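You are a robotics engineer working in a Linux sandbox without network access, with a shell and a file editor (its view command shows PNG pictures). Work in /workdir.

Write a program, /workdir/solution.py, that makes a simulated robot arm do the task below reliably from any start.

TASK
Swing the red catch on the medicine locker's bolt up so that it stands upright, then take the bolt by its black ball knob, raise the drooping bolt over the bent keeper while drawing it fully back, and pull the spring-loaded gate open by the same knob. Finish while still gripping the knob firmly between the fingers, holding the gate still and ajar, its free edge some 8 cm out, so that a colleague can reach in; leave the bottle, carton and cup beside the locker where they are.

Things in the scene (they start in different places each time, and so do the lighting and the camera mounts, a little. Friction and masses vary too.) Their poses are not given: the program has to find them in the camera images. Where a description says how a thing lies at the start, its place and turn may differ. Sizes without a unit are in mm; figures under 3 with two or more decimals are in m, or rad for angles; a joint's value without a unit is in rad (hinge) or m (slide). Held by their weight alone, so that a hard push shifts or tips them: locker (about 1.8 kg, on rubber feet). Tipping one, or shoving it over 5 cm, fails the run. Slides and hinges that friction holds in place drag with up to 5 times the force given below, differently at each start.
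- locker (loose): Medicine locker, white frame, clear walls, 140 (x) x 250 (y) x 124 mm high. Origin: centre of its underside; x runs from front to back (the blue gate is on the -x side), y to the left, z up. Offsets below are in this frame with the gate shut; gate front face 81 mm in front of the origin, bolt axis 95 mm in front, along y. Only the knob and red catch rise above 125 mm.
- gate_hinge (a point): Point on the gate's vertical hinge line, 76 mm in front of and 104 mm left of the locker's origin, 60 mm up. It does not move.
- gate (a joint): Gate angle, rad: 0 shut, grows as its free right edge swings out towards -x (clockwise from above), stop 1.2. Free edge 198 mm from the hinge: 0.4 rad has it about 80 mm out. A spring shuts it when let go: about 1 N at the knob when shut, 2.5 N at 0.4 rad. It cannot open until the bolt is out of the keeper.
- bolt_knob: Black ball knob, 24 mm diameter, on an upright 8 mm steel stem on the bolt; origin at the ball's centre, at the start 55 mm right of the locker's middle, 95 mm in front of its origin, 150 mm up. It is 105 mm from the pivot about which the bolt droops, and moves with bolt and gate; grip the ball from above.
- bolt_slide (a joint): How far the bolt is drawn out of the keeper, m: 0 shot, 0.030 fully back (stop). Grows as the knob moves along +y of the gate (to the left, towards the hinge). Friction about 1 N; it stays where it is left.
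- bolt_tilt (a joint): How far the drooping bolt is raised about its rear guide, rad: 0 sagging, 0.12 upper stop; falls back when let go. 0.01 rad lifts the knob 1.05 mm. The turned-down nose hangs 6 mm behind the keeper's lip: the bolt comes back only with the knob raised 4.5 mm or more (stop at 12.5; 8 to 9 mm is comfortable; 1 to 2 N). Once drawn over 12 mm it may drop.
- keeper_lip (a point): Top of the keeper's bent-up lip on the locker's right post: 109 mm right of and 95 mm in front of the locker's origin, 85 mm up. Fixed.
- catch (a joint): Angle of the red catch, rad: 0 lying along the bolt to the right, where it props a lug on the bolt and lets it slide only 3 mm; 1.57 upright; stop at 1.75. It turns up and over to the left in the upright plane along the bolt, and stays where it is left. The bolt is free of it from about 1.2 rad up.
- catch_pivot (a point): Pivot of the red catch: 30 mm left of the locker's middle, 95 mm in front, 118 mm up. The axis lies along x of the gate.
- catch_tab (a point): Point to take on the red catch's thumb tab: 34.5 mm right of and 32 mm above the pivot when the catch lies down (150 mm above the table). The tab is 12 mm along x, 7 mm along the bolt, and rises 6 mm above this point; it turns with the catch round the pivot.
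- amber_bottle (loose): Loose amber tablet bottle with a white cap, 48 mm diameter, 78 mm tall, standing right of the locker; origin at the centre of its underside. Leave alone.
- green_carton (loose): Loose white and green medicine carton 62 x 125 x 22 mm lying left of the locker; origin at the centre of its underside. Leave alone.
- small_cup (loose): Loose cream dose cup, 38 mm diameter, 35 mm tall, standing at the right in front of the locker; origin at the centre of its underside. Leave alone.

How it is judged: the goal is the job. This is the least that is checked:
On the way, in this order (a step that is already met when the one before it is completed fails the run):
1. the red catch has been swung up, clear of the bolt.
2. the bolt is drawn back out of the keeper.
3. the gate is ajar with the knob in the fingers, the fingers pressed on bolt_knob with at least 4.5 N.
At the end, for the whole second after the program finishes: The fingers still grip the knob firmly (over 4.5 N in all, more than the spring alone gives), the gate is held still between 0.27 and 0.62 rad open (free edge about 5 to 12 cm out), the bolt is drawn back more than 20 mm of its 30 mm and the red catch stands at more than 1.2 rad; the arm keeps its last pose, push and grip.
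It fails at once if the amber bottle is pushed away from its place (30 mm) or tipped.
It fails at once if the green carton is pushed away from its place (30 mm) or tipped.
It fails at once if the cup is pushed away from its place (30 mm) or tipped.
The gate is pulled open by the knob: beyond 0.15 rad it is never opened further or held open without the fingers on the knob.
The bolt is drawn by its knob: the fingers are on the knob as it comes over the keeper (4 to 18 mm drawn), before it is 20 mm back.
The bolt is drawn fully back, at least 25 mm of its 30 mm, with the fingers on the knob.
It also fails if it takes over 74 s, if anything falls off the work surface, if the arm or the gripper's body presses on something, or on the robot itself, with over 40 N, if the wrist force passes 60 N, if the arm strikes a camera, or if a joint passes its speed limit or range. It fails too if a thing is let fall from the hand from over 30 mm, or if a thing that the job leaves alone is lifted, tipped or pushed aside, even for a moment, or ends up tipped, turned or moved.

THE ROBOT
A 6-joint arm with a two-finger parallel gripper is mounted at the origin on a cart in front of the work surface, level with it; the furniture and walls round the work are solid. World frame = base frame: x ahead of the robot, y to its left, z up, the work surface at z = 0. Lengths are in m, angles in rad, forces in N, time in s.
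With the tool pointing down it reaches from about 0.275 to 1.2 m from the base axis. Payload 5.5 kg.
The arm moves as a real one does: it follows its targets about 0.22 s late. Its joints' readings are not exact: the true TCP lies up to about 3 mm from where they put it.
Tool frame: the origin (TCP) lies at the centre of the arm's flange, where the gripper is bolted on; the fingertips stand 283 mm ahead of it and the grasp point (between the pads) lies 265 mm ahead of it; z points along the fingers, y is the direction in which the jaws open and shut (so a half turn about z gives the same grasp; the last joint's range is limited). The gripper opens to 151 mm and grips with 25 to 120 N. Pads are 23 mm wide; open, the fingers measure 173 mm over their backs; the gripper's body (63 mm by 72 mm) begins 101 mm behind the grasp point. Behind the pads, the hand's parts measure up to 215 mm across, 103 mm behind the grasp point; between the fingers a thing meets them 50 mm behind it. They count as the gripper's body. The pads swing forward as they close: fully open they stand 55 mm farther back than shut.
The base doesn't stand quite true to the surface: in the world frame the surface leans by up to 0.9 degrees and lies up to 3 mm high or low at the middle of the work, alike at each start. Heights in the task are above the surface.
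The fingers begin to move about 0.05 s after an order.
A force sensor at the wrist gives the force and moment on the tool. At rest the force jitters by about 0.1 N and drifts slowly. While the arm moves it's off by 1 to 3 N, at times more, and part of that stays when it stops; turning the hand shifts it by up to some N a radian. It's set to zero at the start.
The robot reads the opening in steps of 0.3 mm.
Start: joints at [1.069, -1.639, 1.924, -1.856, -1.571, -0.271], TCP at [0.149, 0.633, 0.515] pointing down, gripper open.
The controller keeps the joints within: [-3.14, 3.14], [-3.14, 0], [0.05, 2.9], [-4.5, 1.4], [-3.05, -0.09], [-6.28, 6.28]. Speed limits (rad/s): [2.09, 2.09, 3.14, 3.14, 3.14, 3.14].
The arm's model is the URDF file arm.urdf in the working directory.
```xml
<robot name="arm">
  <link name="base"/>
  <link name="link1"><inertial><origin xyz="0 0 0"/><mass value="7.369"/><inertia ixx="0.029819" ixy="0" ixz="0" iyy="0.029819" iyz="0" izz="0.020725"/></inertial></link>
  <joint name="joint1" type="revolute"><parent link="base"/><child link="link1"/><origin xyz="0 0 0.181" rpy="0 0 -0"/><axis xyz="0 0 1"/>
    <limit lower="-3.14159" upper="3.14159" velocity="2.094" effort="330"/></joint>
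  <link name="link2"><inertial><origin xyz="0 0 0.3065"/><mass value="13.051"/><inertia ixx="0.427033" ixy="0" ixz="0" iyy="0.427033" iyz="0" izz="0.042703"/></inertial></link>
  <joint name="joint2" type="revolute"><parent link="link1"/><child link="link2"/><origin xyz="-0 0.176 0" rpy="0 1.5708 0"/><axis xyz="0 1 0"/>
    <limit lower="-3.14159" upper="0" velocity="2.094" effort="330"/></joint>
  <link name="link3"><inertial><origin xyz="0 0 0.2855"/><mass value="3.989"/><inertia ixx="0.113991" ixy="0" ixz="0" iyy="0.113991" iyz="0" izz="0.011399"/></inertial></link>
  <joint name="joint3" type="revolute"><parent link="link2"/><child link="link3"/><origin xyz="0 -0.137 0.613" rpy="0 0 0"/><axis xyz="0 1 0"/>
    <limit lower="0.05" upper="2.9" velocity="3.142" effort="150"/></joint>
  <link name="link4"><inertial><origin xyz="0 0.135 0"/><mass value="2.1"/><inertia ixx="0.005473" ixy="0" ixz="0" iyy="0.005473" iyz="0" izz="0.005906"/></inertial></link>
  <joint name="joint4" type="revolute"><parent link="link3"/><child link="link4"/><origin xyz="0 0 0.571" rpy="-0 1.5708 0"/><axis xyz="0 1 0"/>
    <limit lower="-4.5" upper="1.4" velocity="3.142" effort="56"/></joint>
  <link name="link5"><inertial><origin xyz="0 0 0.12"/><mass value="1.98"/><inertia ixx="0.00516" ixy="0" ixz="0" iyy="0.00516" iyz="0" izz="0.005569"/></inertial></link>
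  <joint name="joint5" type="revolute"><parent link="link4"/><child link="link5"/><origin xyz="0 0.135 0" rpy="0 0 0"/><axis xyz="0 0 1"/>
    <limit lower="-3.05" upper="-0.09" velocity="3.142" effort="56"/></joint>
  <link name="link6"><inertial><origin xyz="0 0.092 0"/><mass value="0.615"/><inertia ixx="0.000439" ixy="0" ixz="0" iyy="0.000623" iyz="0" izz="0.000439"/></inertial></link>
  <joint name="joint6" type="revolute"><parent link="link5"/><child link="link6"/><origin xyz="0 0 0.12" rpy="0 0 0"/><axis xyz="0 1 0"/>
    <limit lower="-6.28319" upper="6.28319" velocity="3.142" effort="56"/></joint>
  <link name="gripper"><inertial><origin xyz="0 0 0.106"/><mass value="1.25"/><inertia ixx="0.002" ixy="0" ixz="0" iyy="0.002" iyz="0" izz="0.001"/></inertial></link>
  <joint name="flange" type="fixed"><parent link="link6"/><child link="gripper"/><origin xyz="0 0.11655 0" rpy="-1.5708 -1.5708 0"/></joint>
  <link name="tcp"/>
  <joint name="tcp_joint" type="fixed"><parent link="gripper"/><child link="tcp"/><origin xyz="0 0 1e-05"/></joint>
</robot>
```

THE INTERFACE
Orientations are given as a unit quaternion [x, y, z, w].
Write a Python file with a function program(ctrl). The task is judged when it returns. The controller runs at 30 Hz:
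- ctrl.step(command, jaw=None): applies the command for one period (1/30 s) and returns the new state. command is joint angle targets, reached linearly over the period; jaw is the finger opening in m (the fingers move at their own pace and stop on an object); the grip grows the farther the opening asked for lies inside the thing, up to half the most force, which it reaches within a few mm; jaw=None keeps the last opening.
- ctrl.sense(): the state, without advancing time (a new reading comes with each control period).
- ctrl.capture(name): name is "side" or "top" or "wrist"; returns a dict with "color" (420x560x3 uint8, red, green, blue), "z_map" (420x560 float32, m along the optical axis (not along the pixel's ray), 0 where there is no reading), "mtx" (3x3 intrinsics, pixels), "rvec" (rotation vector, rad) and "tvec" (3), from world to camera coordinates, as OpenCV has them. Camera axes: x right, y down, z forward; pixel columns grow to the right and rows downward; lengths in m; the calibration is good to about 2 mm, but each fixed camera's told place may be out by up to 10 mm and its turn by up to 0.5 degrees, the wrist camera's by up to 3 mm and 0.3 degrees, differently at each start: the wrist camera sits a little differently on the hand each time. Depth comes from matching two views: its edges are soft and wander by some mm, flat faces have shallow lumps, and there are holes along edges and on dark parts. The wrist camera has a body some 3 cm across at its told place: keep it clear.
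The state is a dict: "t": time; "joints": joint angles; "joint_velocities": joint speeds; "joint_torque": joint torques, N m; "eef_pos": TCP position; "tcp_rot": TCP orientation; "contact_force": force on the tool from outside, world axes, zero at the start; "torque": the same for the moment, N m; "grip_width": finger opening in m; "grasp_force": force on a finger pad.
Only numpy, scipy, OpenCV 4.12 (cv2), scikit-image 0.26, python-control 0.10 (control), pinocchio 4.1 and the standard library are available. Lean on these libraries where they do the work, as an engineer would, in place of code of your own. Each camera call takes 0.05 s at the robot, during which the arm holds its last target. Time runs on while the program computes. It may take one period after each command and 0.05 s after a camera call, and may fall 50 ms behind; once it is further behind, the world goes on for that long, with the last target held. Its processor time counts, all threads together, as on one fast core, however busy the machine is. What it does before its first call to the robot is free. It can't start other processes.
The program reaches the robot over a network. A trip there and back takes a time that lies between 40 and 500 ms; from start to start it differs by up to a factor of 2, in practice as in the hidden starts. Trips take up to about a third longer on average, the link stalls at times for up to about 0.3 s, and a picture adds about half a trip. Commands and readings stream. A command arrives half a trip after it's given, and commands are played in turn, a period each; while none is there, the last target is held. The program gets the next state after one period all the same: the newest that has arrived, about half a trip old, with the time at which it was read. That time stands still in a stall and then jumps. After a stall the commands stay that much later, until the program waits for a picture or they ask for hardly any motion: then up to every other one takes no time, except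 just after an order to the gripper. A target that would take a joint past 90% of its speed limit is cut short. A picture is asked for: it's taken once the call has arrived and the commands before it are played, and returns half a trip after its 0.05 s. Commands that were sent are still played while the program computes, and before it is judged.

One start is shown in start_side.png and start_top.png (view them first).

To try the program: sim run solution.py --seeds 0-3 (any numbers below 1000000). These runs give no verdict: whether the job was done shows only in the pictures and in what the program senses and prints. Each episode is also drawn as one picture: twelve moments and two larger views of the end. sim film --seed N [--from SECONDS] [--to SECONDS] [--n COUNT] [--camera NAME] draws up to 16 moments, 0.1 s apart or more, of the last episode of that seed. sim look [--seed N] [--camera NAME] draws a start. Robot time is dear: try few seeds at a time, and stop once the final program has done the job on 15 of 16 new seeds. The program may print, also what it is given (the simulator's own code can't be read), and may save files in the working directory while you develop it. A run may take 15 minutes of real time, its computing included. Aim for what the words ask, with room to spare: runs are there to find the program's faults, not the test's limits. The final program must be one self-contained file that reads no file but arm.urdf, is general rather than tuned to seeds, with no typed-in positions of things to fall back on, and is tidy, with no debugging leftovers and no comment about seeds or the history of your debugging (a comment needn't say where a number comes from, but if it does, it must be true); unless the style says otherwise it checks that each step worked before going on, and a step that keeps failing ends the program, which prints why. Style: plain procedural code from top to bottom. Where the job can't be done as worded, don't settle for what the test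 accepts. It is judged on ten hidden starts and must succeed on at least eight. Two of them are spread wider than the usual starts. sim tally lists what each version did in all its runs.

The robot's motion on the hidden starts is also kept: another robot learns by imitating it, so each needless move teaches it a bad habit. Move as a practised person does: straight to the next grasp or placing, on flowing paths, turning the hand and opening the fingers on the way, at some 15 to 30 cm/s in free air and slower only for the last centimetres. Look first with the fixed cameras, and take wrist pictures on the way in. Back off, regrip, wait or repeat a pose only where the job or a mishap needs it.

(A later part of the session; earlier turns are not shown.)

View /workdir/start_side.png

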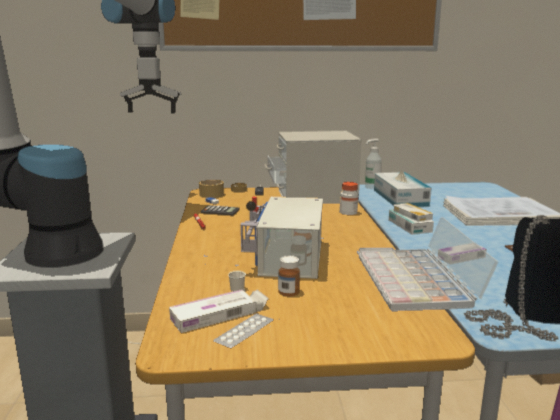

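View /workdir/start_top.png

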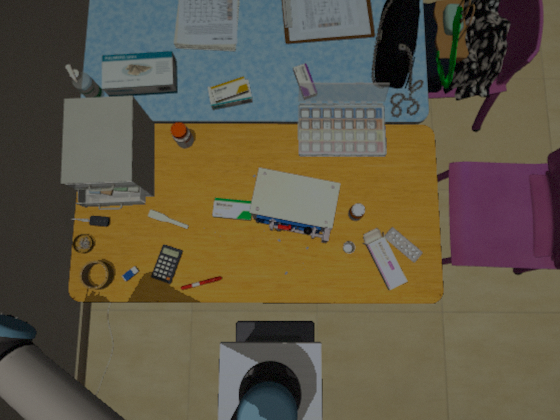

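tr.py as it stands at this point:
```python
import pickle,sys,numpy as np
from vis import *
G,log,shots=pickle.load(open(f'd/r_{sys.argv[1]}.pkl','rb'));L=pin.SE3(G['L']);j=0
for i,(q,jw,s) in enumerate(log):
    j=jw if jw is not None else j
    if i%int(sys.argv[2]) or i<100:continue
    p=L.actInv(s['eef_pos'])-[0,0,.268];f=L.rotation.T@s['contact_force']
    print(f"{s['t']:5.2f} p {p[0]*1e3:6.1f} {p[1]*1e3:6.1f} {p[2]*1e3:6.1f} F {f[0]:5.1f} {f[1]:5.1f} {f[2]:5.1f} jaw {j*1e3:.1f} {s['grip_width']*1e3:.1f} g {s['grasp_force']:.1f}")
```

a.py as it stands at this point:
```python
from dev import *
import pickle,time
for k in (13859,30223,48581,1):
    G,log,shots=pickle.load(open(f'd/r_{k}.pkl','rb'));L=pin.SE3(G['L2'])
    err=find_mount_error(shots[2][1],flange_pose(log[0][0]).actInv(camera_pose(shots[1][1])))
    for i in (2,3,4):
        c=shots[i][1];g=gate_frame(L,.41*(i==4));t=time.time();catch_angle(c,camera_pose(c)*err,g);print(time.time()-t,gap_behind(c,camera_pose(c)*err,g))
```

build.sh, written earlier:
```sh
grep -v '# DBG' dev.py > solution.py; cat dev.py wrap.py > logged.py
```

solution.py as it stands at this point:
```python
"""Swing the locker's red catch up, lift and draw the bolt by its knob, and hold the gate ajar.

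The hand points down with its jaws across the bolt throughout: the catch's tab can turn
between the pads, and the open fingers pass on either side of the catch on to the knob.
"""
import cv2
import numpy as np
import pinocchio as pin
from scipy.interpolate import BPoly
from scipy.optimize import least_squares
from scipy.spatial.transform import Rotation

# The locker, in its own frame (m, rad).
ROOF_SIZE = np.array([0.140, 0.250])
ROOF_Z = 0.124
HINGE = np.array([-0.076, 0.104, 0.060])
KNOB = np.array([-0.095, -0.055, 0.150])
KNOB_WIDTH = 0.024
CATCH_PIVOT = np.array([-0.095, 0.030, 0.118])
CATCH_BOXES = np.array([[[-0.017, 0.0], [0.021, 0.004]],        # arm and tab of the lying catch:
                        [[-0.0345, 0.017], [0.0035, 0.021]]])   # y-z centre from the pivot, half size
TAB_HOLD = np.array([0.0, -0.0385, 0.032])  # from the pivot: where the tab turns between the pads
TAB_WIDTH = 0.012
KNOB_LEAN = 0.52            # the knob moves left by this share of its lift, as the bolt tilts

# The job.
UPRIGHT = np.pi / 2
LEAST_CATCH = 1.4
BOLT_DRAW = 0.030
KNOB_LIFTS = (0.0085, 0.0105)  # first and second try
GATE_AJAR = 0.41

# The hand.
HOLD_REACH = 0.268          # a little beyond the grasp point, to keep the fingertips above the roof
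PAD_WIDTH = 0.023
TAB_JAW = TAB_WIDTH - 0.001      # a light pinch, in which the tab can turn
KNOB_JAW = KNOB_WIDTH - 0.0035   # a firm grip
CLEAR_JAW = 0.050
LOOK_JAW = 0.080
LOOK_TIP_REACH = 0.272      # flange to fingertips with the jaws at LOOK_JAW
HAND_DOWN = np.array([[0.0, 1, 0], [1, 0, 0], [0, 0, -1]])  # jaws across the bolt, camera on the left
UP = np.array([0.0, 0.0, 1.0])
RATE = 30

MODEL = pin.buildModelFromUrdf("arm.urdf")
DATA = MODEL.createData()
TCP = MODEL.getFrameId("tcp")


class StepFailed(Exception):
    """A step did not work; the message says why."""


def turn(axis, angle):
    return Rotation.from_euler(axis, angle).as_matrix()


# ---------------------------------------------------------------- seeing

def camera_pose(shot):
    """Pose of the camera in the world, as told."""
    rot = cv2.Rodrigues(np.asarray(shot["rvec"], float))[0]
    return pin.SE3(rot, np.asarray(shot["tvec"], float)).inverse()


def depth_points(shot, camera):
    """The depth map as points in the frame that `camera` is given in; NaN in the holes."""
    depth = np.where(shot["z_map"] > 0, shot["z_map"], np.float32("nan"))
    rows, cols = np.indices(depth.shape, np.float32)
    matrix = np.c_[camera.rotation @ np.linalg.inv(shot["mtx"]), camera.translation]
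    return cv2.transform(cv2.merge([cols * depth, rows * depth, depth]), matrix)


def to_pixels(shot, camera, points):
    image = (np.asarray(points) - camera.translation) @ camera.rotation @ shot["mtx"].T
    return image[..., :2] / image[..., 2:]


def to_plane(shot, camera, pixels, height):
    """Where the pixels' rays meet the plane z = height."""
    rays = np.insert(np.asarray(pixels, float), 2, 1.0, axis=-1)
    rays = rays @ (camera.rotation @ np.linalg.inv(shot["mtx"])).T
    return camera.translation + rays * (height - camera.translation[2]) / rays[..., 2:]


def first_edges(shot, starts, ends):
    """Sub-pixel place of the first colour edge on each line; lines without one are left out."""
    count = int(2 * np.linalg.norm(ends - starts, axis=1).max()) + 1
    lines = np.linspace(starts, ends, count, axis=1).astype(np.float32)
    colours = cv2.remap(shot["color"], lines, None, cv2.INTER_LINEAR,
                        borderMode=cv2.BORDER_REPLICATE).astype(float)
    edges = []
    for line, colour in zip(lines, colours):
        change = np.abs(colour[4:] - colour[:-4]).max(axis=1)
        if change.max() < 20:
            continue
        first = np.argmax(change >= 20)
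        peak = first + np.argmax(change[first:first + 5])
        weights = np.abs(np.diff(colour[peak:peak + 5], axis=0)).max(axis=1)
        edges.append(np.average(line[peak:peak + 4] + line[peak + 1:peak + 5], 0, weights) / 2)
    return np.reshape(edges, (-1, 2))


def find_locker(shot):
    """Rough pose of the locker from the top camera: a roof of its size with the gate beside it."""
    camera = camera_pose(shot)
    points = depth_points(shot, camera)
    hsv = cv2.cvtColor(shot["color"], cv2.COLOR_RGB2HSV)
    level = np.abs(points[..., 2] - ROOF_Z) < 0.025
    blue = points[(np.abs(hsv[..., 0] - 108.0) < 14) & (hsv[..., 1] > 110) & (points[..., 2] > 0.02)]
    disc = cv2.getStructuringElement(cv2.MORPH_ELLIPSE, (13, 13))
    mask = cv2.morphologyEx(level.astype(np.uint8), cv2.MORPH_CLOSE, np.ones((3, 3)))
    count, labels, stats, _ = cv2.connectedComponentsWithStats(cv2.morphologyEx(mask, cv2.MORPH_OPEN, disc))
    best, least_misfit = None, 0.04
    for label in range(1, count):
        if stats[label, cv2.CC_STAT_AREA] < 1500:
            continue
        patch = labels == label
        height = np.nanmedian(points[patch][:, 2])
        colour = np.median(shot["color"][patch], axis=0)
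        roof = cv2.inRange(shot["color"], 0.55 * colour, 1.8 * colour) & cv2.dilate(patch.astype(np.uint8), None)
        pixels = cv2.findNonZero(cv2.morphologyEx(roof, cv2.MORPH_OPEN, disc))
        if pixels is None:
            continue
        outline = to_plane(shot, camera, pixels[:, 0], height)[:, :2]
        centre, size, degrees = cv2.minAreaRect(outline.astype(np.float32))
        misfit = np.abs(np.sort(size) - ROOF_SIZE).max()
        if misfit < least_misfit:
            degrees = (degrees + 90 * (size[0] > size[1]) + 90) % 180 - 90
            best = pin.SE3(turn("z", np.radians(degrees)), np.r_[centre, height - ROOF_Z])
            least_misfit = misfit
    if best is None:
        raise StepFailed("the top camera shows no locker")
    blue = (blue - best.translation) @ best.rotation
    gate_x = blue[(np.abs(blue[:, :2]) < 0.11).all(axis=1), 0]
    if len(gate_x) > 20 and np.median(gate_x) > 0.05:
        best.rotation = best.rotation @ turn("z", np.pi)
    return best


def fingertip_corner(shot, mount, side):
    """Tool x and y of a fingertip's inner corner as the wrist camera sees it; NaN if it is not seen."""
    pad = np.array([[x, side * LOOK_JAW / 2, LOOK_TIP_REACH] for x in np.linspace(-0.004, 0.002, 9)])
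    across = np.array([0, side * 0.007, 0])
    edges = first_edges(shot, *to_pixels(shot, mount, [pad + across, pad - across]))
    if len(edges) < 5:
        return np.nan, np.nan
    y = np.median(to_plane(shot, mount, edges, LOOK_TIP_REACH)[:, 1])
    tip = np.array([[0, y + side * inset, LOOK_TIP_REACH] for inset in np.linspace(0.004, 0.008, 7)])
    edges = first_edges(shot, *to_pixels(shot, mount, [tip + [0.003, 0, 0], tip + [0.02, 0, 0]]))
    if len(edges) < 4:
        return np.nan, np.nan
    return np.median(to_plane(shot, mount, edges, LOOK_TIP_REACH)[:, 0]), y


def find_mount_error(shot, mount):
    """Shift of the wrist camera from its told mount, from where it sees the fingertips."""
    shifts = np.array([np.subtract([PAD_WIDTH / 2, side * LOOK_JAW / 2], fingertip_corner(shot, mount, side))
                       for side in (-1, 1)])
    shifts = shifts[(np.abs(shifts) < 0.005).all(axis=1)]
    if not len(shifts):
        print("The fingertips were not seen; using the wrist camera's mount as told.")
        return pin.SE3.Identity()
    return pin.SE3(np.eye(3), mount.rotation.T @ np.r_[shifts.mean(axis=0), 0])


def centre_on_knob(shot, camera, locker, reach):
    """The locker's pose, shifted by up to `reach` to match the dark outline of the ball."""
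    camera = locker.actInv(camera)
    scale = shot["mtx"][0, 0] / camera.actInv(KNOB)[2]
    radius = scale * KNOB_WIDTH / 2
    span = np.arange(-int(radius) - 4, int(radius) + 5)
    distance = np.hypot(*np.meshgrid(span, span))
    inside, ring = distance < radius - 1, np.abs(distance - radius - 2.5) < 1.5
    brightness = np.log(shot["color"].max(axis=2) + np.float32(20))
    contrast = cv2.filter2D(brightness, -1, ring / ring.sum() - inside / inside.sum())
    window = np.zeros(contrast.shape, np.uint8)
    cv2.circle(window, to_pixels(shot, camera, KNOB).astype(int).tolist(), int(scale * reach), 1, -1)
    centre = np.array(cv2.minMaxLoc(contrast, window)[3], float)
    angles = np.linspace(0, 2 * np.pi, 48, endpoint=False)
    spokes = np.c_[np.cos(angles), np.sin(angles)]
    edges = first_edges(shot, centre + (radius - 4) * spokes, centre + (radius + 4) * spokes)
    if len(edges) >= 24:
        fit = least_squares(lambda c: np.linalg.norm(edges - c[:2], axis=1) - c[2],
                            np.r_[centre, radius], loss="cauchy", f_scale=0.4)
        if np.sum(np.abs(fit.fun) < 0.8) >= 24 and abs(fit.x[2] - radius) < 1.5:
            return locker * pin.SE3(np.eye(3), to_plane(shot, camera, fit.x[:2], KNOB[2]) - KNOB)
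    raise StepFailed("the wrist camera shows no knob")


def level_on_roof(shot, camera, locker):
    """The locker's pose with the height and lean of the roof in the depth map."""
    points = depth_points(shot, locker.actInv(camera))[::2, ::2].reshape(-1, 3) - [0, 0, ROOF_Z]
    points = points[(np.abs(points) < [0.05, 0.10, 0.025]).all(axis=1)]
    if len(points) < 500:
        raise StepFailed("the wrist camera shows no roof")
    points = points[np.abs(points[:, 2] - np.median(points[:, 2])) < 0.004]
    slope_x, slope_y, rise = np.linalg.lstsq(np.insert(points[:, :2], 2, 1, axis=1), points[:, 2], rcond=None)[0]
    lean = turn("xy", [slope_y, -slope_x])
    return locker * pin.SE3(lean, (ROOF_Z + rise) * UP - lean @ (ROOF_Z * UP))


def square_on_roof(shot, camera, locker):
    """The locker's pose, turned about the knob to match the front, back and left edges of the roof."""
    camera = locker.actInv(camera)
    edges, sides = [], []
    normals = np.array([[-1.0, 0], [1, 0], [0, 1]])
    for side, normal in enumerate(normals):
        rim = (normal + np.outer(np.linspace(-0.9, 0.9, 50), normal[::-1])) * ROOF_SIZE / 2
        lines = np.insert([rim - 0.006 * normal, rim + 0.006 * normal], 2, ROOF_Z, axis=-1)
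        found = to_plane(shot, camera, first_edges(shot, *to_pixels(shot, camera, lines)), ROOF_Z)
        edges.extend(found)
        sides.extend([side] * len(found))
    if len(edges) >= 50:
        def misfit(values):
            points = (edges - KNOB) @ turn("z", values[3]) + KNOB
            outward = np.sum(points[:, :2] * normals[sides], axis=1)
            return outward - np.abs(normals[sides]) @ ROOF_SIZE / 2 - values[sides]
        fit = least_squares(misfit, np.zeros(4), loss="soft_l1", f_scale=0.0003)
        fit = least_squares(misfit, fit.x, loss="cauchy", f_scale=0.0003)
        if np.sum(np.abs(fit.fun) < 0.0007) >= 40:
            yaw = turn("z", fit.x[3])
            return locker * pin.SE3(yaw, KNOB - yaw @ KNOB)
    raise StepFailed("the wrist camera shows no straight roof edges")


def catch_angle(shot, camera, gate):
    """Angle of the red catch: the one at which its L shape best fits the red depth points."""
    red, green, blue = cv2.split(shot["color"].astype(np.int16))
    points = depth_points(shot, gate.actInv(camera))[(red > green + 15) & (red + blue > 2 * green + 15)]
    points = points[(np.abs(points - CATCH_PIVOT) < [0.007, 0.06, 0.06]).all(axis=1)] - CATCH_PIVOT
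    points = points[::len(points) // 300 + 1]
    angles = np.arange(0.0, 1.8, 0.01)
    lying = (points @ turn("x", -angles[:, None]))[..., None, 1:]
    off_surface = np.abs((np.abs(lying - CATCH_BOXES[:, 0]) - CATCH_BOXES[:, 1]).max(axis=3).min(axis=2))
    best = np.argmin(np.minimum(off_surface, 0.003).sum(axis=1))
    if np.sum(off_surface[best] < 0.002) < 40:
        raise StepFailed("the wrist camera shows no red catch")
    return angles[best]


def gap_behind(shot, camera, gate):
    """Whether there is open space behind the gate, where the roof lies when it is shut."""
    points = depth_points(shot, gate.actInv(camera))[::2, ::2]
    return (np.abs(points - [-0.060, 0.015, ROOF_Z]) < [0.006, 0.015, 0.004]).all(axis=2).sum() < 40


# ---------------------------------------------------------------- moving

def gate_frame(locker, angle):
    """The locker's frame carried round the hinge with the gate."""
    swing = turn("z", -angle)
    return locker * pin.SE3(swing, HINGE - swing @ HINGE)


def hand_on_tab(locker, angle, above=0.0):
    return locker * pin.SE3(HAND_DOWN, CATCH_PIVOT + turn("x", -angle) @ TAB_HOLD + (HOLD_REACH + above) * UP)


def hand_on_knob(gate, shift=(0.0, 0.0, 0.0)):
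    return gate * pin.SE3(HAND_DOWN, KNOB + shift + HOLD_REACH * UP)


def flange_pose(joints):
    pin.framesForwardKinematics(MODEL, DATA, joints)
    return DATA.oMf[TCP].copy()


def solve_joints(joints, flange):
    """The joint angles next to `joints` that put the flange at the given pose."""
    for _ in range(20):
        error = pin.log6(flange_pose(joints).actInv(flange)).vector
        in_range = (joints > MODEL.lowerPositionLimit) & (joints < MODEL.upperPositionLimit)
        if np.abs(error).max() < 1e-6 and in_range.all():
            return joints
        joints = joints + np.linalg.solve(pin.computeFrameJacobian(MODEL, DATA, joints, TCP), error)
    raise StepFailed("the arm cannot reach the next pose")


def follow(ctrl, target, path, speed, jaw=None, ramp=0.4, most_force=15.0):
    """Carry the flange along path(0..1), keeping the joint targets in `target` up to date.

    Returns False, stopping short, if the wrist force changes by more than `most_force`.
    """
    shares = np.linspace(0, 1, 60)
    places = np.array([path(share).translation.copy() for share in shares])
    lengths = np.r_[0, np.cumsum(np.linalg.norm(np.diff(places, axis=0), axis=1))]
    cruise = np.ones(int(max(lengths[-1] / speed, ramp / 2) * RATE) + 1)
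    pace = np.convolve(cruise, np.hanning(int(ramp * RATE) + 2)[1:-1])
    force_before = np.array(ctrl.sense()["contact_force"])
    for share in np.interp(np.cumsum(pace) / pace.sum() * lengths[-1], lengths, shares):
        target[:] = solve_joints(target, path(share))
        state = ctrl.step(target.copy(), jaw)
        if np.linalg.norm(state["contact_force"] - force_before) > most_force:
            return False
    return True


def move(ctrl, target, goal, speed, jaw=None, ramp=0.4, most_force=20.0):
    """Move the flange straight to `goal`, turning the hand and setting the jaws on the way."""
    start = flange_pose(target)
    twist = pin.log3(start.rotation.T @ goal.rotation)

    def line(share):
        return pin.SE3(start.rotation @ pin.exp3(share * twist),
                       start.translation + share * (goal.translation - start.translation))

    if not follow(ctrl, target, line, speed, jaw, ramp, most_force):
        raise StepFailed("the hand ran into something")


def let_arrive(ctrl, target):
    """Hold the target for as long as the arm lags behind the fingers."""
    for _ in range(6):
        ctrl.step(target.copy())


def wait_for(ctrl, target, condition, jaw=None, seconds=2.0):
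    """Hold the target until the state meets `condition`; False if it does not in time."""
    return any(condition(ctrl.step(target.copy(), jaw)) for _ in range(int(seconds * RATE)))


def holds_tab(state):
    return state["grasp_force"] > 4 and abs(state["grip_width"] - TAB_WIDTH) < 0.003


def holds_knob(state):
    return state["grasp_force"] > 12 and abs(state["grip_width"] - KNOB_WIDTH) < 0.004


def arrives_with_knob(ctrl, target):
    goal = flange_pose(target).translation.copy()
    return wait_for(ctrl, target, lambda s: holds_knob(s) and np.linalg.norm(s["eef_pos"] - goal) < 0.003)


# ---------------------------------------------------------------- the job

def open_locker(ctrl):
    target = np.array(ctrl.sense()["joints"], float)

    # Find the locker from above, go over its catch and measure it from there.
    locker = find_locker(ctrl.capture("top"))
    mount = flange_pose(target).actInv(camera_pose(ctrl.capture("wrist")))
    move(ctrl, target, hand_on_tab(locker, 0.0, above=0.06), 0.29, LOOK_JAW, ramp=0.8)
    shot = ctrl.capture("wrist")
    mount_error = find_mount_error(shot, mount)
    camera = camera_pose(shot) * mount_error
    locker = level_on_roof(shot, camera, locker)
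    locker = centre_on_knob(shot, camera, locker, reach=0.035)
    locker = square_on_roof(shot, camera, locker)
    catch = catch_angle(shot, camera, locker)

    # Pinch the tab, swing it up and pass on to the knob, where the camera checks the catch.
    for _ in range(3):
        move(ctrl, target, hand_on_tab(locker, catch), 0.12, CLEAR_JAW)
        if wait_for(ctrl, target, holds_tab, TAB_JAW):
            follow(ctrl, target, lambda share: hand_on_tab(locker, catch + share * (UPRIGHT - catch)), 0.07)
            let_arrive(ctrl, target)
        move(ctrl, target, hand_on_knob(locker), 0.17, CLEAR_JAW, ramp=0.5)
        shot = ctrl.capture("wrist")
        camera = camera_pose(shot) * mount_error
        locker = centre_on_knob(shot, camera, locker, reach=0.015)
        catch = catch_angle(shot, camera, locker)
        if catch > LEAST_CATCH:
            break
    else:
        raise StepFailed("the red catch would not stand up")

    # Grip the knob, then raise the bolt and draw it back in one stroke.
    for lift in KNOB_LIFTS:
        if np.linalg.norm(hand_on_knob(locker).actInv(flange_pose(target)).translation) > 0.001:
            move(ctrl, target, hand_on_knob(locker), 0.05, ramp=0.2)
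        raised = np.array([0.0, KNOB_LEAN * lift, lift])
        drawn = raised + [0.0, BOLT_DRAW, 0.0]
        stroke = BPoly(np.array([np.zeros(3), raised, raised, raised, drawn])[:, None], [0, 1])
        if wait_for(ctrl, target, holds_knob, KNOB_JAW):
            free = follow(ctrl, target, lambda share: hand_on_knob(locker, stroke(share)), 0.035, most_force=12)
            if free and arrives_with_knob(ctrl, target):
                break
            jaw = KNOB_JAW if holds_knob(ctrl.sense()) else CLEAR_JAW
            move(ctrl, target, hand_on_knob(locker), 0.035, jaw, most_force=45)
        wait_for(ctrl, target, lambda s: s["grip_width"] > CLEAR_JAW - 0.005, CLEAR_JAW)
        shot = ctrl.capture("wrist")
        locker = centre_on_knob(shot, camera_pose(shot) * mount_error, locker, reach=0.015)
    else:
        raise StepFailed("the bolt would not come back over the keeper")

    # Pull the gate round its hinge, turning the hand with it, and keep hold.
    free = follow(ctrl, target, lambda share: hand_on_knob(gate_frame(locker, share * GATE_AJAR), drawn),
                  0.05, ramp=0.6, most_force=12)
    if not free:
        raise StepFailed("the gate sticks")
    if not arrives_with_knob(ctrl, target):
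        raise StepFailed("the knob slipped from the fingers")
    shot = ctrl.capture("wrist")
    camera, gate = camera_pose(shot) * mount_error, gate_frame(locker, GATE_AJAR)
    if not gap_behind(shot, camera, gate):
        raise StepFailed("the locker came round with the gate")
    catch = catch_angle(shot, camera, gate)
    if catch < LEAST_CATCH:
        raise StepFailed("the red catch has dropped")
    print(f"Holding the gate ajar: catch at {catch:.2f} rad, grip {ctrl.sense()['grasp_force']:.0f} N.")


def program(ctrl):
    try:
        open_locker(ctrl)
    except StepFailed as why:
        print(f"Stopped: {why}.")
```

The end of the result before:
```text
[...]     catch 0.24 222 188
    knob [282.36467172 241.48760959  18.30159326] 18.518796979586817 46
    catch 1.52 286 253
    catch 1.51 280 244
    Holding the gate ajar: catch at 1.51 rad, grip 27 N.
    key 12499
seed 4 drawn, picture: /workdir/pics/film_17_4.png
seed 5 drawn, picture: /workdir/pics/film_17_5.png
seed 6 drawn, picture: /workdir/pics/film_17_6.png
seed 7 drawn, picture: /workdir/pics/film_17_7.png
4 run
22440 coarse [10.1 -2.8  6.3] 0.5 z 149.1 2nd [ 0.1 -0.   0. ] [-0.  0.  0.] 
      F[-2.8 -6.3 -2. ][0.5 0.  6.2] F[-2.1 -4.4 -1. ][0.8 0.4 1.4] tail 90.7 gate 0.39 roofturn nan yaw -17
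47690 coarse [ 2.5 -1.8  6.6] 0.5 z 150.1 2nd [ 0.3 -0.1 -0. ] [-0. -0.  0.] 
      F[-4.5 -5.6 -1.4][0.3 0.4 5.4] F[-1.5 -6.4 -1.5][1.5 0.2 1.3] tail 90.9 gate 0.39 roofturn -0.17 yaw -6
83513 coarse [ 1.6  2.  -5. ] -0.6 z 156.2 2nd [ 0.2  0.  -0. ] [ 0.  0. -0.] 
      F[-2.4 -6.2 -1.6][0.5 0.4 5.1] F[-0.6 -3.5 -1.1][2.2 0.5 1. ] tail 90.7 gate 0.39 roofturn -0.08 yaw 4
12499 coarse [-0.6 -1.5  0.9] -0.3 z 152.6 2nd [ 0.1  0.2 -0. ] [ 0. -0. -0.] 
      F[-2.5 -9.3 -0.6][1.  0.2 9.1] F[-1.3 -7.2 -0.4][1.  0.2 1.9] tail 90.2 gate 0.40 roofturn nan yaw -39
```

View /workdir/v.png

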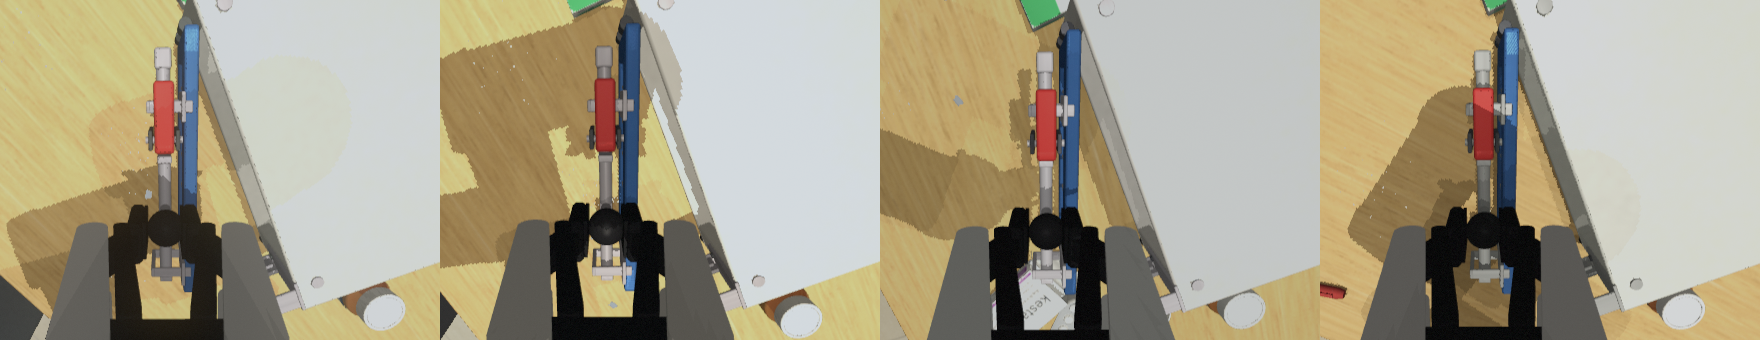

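```bash
cd /workdir; python3 tr.py 12499 3 | tail -38; cat > a.py <<'E'
from solution import *
import pickle,glob,time
rng=np.random.default_rng(0)
for f in glob.glob('d/r_*.pkl'):
    G,log,shots=pickle.load(open(f,'rb'));L=pin.SE3(G['L']);L0=pin.SE3(G['L0']);o=[]
    mount=flange_pose(log[0][0]).actInv(camera_pose(shots[1][1]))
    for gain,off,noise in ((1,0,0),(.5,0,0),(1.6,0,0),(.7,50,0),(1,0,3)):
        def m(c):
            c=dict(c);c['color']=np.clip(c['color']*float(gain)+off+rng.normal(0,noise,c['color'].shape),0,255).astype(np.uint8);return c
        try:
            l=find_locker(m(shots[0][1]));c=m(shots[2][1]);t=time.process_time();e=find_mount_error(c,mount);cam=camera_pose(c)*e
            l=square_on_roof(c,cam,centre_on_knob(c,cam,level_on_roof(c,cam,l),.035));a=catch_angle(c,cam,l);t=time.process_time()-t
            c=m(shots[3][1]);cam=camera_pose(c)*e;l=centre_on_knob(c,cam,l,.015);b=catch_angle(c,cam,l)
            o.append(f'{np.linalg.norm(l.act(KNOB)-L.act(KNOB))*1e3:.1f}mm {np.degrees(pin.log3(L.actInv(l).rotation)[2]):.2f} {a:.2f} {b:.2f}')
        except StepFailed as x:o.append(str(x))
    print(f,o,round(t,3))
c=dict(shots[0][1])
for a in (1.2,2,3,-1.7):
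    T=pin.SE3(turn('z',a),np.zeros(3));cp=(T*camera_pose(shots[0][1])).inverse();c['rvec']=pin.log3(cp.rotation);c['tvec']=cp.translation.copy()
    print(np.round(pin.log6((T*L0).actInv(find_locker(c))).vector,3))
E
python3 a.py
sed -e 's/KNOB_LIFTS = (0.0085,/KNOB_LIFTS = (0.001,/' -e 's/(UPRIGHT - catch)/((UPRIGHT if _ else 0.9) - catch)/' logged.py > forced.py; sim run forced.py --seeds 8 | tee out.txt; python3 ev.py
```

```text
 8.99 p  -95.0  -54.9  150.0 F   0.3  -0.1  -0.2 jaw 20.5 25.0 g 0.0
 9.09 p  -95.0  -55.0  150.1 F   0.2  -1.1   1.0 jaw 20.5 21.3 g 27.1
 9.18 p  -95.0  -55.0  150.1 F   0.3  -0.9   0.9 jaw 20.5 21.3 g 27.1
 9.28 p  -95.0  -55.0  150.1 F   0.4  -0.8   1.0 jaw 20.5 21.3 g 27.1
 9.39 p  -95.0  -54.9  150.1 F  -0.1  -1.7   1.3 jaw 20.5 21.3 g 27.1
 9.48 p  -94.9  -54.7  150.3 F   0.1  -2.5   1.1 jaw 20.5 21.3 g 27.1
 9.59 p  -94.9  -54.2  151.3 F  -0.2  -3.2   0.0 jaw 20.5 21.3 g 27.0
 9.69 p  -94.9  -53.2  153.1 F  -0.2  -4.6   0.9 jaw 20.5 21.3 g 27.1
 9.79 p  -94.9  -51.5  155.3 F  -0.1  -4.6   0.7 jaw 20.5 21.3 g 27.1
 9.88 p  -94.9  -49.3  156.8 F   0.2  -4.6   0.9 jaw 20.5 21.3 g 27.1
 9.99 p  -94.9  -46.1  157.7 F   0.0  -4.5   0.8 jaw 20.5 21.3 g 27.1
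10.09 p  -94.9  -42.8  158.1 F   0.2  -4.8   0.7 jaw 20.5 21.3 g 27.0
10.18 p  -94.9  -39.8  158.3 F  -0.2  -4.9   0.5 jaw 20.5 21.3 g 27.1
10.29 p  -94.9  -36.1  158.3 F  -0.4  -4.4   0.7 jaw 20.5 21.3 g 27.1
10.38 p  -94.9  -33.3  158.4 F  -0.2  -5.2   0.8 jaw 20.5 21.3 g 27.1
10.49 p  -94.9  -29.3  158.4 F   0.1  -4.7   0.7 jaw 20.5 21.3 g 27.1
10.59 p  -94.9  -26.1  158.4 F   0.0  -4.4   1.0 jaw 20.5 21.3 g 27.1
10.68 p  -94.9  -23.7  158.4 F  -0.3  -4.7   1.0 jaw 20.5 21.3 g 27.1
10.79 p  -94.9  -21.9  158.4 F   0.2  -4.6   0.8 jaw 20.5 21.3 g 27.1
10.88 p  -94.9  -21.2  158.4 F  -0.1  -4.6   0.9 jaw 20.5 21.3 g 27.0
10.99 p  -94.9  -20.8  158.4 F   0.1  -4.4   0.7 jaw 20.5 21.3 g 27.0
11.08 p  -94.9  -20.6  158.4 F   0.1  -4.4   0.5 jaw 20.5 21.3 g 27.0
11.18 p  -95.1  -20.5  158.4 F   0.3  -4.9   0.8 jaw 20.5 21.3 g 27.0
11.29 p  -95.8  -20.4  158.4 F   1.1  -4.9   0.6 jaw 20.5 21.3 g 27.1
11.37 p  -96.9  -20.2  158.4 F   0.8  -4.6   0.4 jaw 20.5 21.3 g 27.1
11.37 p  -96.9  -20.2  158.4 F   0.8  -4.6   0.4 jaw 20.5 21.3 g 27.1
11.37 p  -96.9  -20.2  158.4 F   0.8  -4.6   0.4 jaw 20.5 21.3 g 27.1
11.68 p -106.1  -18.2  158.4 F   0.6  -4.8   0.9 jaw 20.5 21.3 g 27.1
11.79 p -107.5  -17.9  158.4 F   1.1  -4.8   0.2 jaw 20.5 21.3 g 27.1
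11.89 p -109.1  -17.4  158.4 F   0.3  -4.9   0.6 jaw 20.5 21.3 g 27.1
11.93 p -110.1  -17.2  158.4 F   1.3  -4.9   1.0 jaw 20.5 21.3 g 27.1
12.09 p -116.2  -15.2  158.4 F   0.3  -5.9   1.6 jaw 20.5 21.3 g 27.1
12.19 p -120.5  -13.7  158.4 F   0.3  -6.2   2.0 jaw 20.5 21.3 g 27.1
12.29 p -124.8  -11.9  158.4 F   0.0  -6.8   1.6 jaw 20.5 21.3 g 27.2
12.39 p -129.2  -10.0  158.4 F  -0.7  -6.9   2.1 jaw 20.5 21.3 g 27.2
12.49 p -133.4   -8.0  158.3 F  -0.9  -7.2   2.1 jaw 20.5 21.3 g 27.2
12.59 p -137.0   -6.1  158.3 F  -0.8  -7.0   1.2 jaw 20.5 21.3 g 27.2
12.69 p -139.7   -4.6  158.3 F  -1.0  -6.7   1.9 jaw 20.5 21.3 g 27.2
d/r_47690.pkl ['0.2mm -0.00 0.09 1.58', '0.2mm 0.05 0.08 1.59', '0.5mm -0.02 0.09 1.58', '0.2mm 0.04 0.08 1.58', '0.3mm 0.00 0.09 1.57'] 0.04
d/r_83513.pkl ['0.2mm 0.00 0.23 1.52', '0.2mm 0.01 0.24 1.52', '0.2mm 0.00 0.23 1.52', '0.2mm 0.02 0.24 1.52', '0.2mm -0.05 0.24 1.51'] 0.036
d/r_30223.pkl ['0.2mm -0.00 0.05 1.42', '0.2mm -0.00 0.05 1.42', '0.3mm -0.02 0.05 1.42', '0.2mm -0.01 0.05 1.42', '0.2mm 0.01 0.05 1.42'] 0.038
d/r_13859.pkl ['0.3mm -0.00 0.22 1.69', '0.3mm 0.12 0.22 1.69', '0.3mm 0.14 0.21 1.68', '0.3mm 0.04 0.22 1.69', '0.3mm -0.02 0.21 1.69'] 0.037
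d/r_1.pkl ['0.3mm -0.00 0.17 1.52', '0.3mm -0.00 0.17 1.52', '0.3mm 0.01 0.17 1.52', '0.3mm -0.01 0.17 1.52', '0.3mm 0.00 0.17 1.52'] 0.036
d/r_22440.pkl ['0.1mm -0.00 0.24 1.57', '0.1mm -0.00 0.24 1.56', '0.1mm -0.01 0.24 1.57', '0.1mm -0.00 0.24 1.56', '0.1mm 0.02 0.24 1.56'] 0.037
d/r_12499.pkl ['0.2mm -0.00 0.24 1.52', '0.3mm -0.04 0.25 1.52', '0.3mm -0.07 0.24 1.52', '0.3mm -0.01 0.25 1.52', '0.2mm -0.02 0.25 1.52'] 0.036
d/r_48581.pkl ['0.5mm 0.00 0.24 1.61', '0.5mm 0.01 0.24 1.61', '0.3mm 0.02 0.24 1.61', '0.5mm 0.01 0.24 1.61', '0.5mm 0.01 0.23 1.61'] 0.035
[ 0.  0.  0.  0. -0. -0.]
[ 0. -0.  0.  0.  0.  0.]
[-0. -0.  0.  0. -0. -0.]
[0. 0. 0. 0. 0. 0.]
seed 8: ran (17.87 s)
  peaks (forces smoothed over 0.04 s; joint_speed as a share of its limit): {'wrist_N': 9.84, 'joint_speed': 0.32}
  printed:
    shifts [0.21 1.5  0.38 1.26]
    knob [291.28134804 259.64052853  13.69953225] 13.825481826823124 45
    roof [ 2.01790367  0.78349152  2.17708443 14.67782371] 138 130
    catch 0.07 240 197
    knob [282.12352593 241.502638    18.27413136] 18.423479006025673 47
    catch 0.86 298 261
    knob [282.06923912 242.90453115  18.36410129] 18.50801342881671 47
    catch 1.55 284 248
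    Stopped: the gate sticks.
    key 9676
seed 8 drawn, picture: /workdir/pics/film_18_8.png
1 run
Traceback (most recent call last):
  File "/workdir/ev.py", line 22, in <module>
    print(k,'coarse',(L0.actInv(L.act(KNOB))-KNOB)*1e3,f'{np.degrees(pin.log3(L0.actInv(L).rotation)[2]):.1f} z {L.act(KNOB)[2]*1e3:.1f} 2nd',(L.actInv(L2.act(KNOB))-KNOB)*1e3,np.degrees(pin.log3(L.actInv(L2).rotation)),f'\n     {o} tail {np.percentile(P[m][:,1],99.5)*1e3:.1f} gate {ang:.2f} roofturn {dy:.2f} yaw {np.degrees(pin.log3(L.rotation)[2]):.0f}')
                                                                                                                                                                                                                                               ~~~~~~~~~~~~~^^^^^^^^^^^^^^^^
IndexError: index -1 is out of bounds for axis 0 with size 0
```

```bash
cd /workdir; python3 - <<'E'
s=open('dev.py').read()
def rep(a,b):
    global s
    assert a in s,a
    s=s.replace(a,b)
rep('BOLT_DRAW = 0.030','BOLT_DRAW = 0.0305          # just on to the stop')
rep('''def catch_angle(shot, camera, gate):
    """Angle of the red catch: the one at which its L shape best fits the red depth points."""
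''','''def catch_points(shot, camera, gate):
    """The red depth points round the catch's pivot, measured from it along the gate's axes."""
''')
rep('''    points = points[::len(points) // 300 + 1]
''','''    if len(points) < 50:
        raise StepFailed("the wrist camera shows no red catch")
    return points


def catch_angle(points):
    """The angle at which the catch's L shape best fits its points."""
    points = points[::len(points) // 300 + 1]
''')
rep('''< 40:
        raise StepFailed("the wrist camera shows no red catch")''','''< 0.3 * len(points):
        raise StepFailed("the red catch is not where the locker's pose puts it")''')
rep('''    catch = catch_angle(shot, camera, locker)
    G''','''    catch = catch_angle(catch_points(shot, camera, locker))
    G''')
rep('''        catch = catch_angle(shot, camera, locker)
''','''        landmark = catch_points(shot, camera, locker)
        catch = catch_angle(landmark)
''')
rep('catch_angle(shot, camera, gate)','catch_angle(catch_points(shot, camera, gate))')
rep('''in one stroke.
''','''in one stroke.
    # A stuck bolt would drag the locker along, which shows as a shift of the catch.
''')
rep('''            if free and arrives_with_knob(ctrl, target):
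''','''            shot = ctrl.capture("wrist")
            seen = catch_points(shot, camera_pose(shot) * mount_error, locker)
            dragged = np.median(seen[:, 1]) - np.median(landmark[:, 1])
            print("dragged", dragged)  # DBG
            if free and dragged < 0.004 and arrives_with_knob(ctrl, target):
''')
rep('''        locker = centre_on_knob(shot, camera_pose(shot) * mount_error, locker, reach=0.015)
''','''        camera = camera_pose(shot) * mount_error
        locker = square_on_roof(shot, camera, centre_on_knob(shot, camera, locker, reach=0.015))
        landmark = catch_points(shot, camera, locker)
''')
open('dev.py','w').write(s)
E
sh build.sh
sed -e 's/KNOB_LIFTS = (0.0085,/KNOB_LIFTS = (0.001,/' logged.py > forced.py; sim run forced.py --seeds 8 | tee out.txt;sim run logged.py --seeds 9-11 | tee -a out.txt; python3 ev.py
```

```text
seed 8: ran (19.76 s)
  peaks (forces smoothed over 0.04 s; joint_speed as a share of its limit): {'wrist_N': 9.55, 'joint_speed': 0.32}
  printed:
    shifts [0.21 1.5  0.38 1.26]
    knob [291.28134804 259.64052853  13.69953225] 13.825481826823124 45
    roof [ 2.01790367  0.78349152  2.17708443 14.67782371] 138 130
    catch 0.07 240 197
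    knob [282.02590705 242.75927736  18.34746791] 18.50802238766013 47
    catch 1.5 286 245
    dragged 0.022560453042387962
    knob [285.80065031 227.41724147  18.62447098] 18.757795883434337 48
    roof [ 1.9512564   1.07958099 -0.0600515  14.82414919] 82 64
    dragged 0.0005052853375673294
    catch 1.5 273 231
    Holding the gate ajar: catch at 1.50 rad, grip 28 N.
    key 9676
seed 8 drawn, picture: /workdir/pics/film_19_8.png
1 run
seed 9: ran (15.48 s)
  peaks (forces smoothed over 0.04 s; joint_speed as a share of its limit): {'wrist_N': 7.5, 'joint_speed': 0.31}
  printed:
    shifts [-0.98 -0.65 -1.   -0.85]
    knob [277.92403871 263.74798616  14.27267769] 14.383813641157767 45
    roof [  1.88332762  -0.04038835   0.64613925 -14.85775479] 140 127
    catch 0.2 235 187
    knob [285.24438552 241.92558777  18.34814317] 18.542294094448348 41
    catch 1.49 283 240
    dragged 0.000513056293129921
    catch 1.5 278 241
    Holding the gate ajar: catch at 1.50 rad, grip 27 N.
    key 1004
seed 10: ran (15.97 s)
  peaks (forces smoothed over 0.04 s; joint_speed as a share of its limit): {'wrist_N': 6.96, 'joint_speed': 0.33}
  printed:
    shifts [0.91 2.42 0.57 2.94]
    knob [289.43959001 269.43827799  13.94641419] 14.194183703439435 47
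    roof [ 2.24622059 -0.04792596  0.78542659  6.5565713 ] 143 137
    catch 0.03 244 189
    knob [280.59078597 243.87557915  18.20686985] 18.498255717949004 47
    catch 1.47 280 244
    dragged 0.0005393140017986298
    catch 1.47 274 224
    Holding the gate ajar: catch at 1.47 rad, grip 28 N.
    key 65196
seed 11: ran (14.12 s)
  peaks (forces smoothed over 0.04 s; joint_speed as a share of its limit): {'wrist_N': 11.91, 'joint_speed': 0.3}
  printed:
    shifts [ 1.58 -0.84  1.7  -0.43]
    knob [305.9912086  255.85636554  13.96561323] 14.061780792188733 48
    roof [ 1.56712538  1.44452529  2.66544655 -6.06165179] 144 142
    catch 0.17 238 199
    knob [284.34700768 245.05292279  18.24137771] 18.474381762407557 48
    catch 1.56 285 243
    dragged 0.0011514928191900253
    catch 1.55 277 242
    Holding the gate ajar: catch at 1.55 rad, grip 29 N.
    key 72916
seed 9 drawn, picture: /workdir/pics/film_22_9.png
seed 10 drawn, picture: /workdir/pics/film_22_10.png
seed 11 drawn, picture: /workdir/pics/film_22_11.png
3 run
9676 coarse [ 4.5  0.8 -5.8] 0.8 z 153.2 2nd [-0.1  0.  -0. ] [-0. -0. -0.] 
      F[-6.  -5.3 -0.7][0.2 0.9 5.4] F[-1.3 -9.  -2.3][1.4 6.4 4.6] tail 93.3 gate 0.38 roofturn 0.56 yaw 6
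1004 coarse [-8.8 -1.3  5.3] -0.9 z 153.8 2nd [-0.1 -0.7  0. ] [ 0. -0.  0.] 
      F[-4.5 -6.7 -1.8][0.5 0.4 5.8] F[-0.6 -3.8 -2.5][1.5 2.4 1.2] tail 90.4 gate 0.40 roofturn -0.07 yaw -2
65196 coarse [ 2.5 -5.   2.4] 0.4 z 152.4 2nd [ 0.3 -0.3 -0. ] [ 0.  0. -0.] 
      F[-3.2 -5.9 -2.3][1.  0.3 6.2] F[-0.9 -5.1 -1. ][1.1 0.7 1.7] tail 90.4 gate 0.39 roofturn nan yaw -11
72916 coarse [13.4  4.4 -1. ] -0.3 z 149.6 2nd [-0.5 -0.3  0. ] [ 0.  0. -0.] 
      F[-6.6 -8.9 -0.6][0.  0.9 9.4] F[-3.3 -8.4 -1.5][1.3 1.6 3.9] tail 91.1 gate 0.39 roofturn 0.01 yaw -21
```

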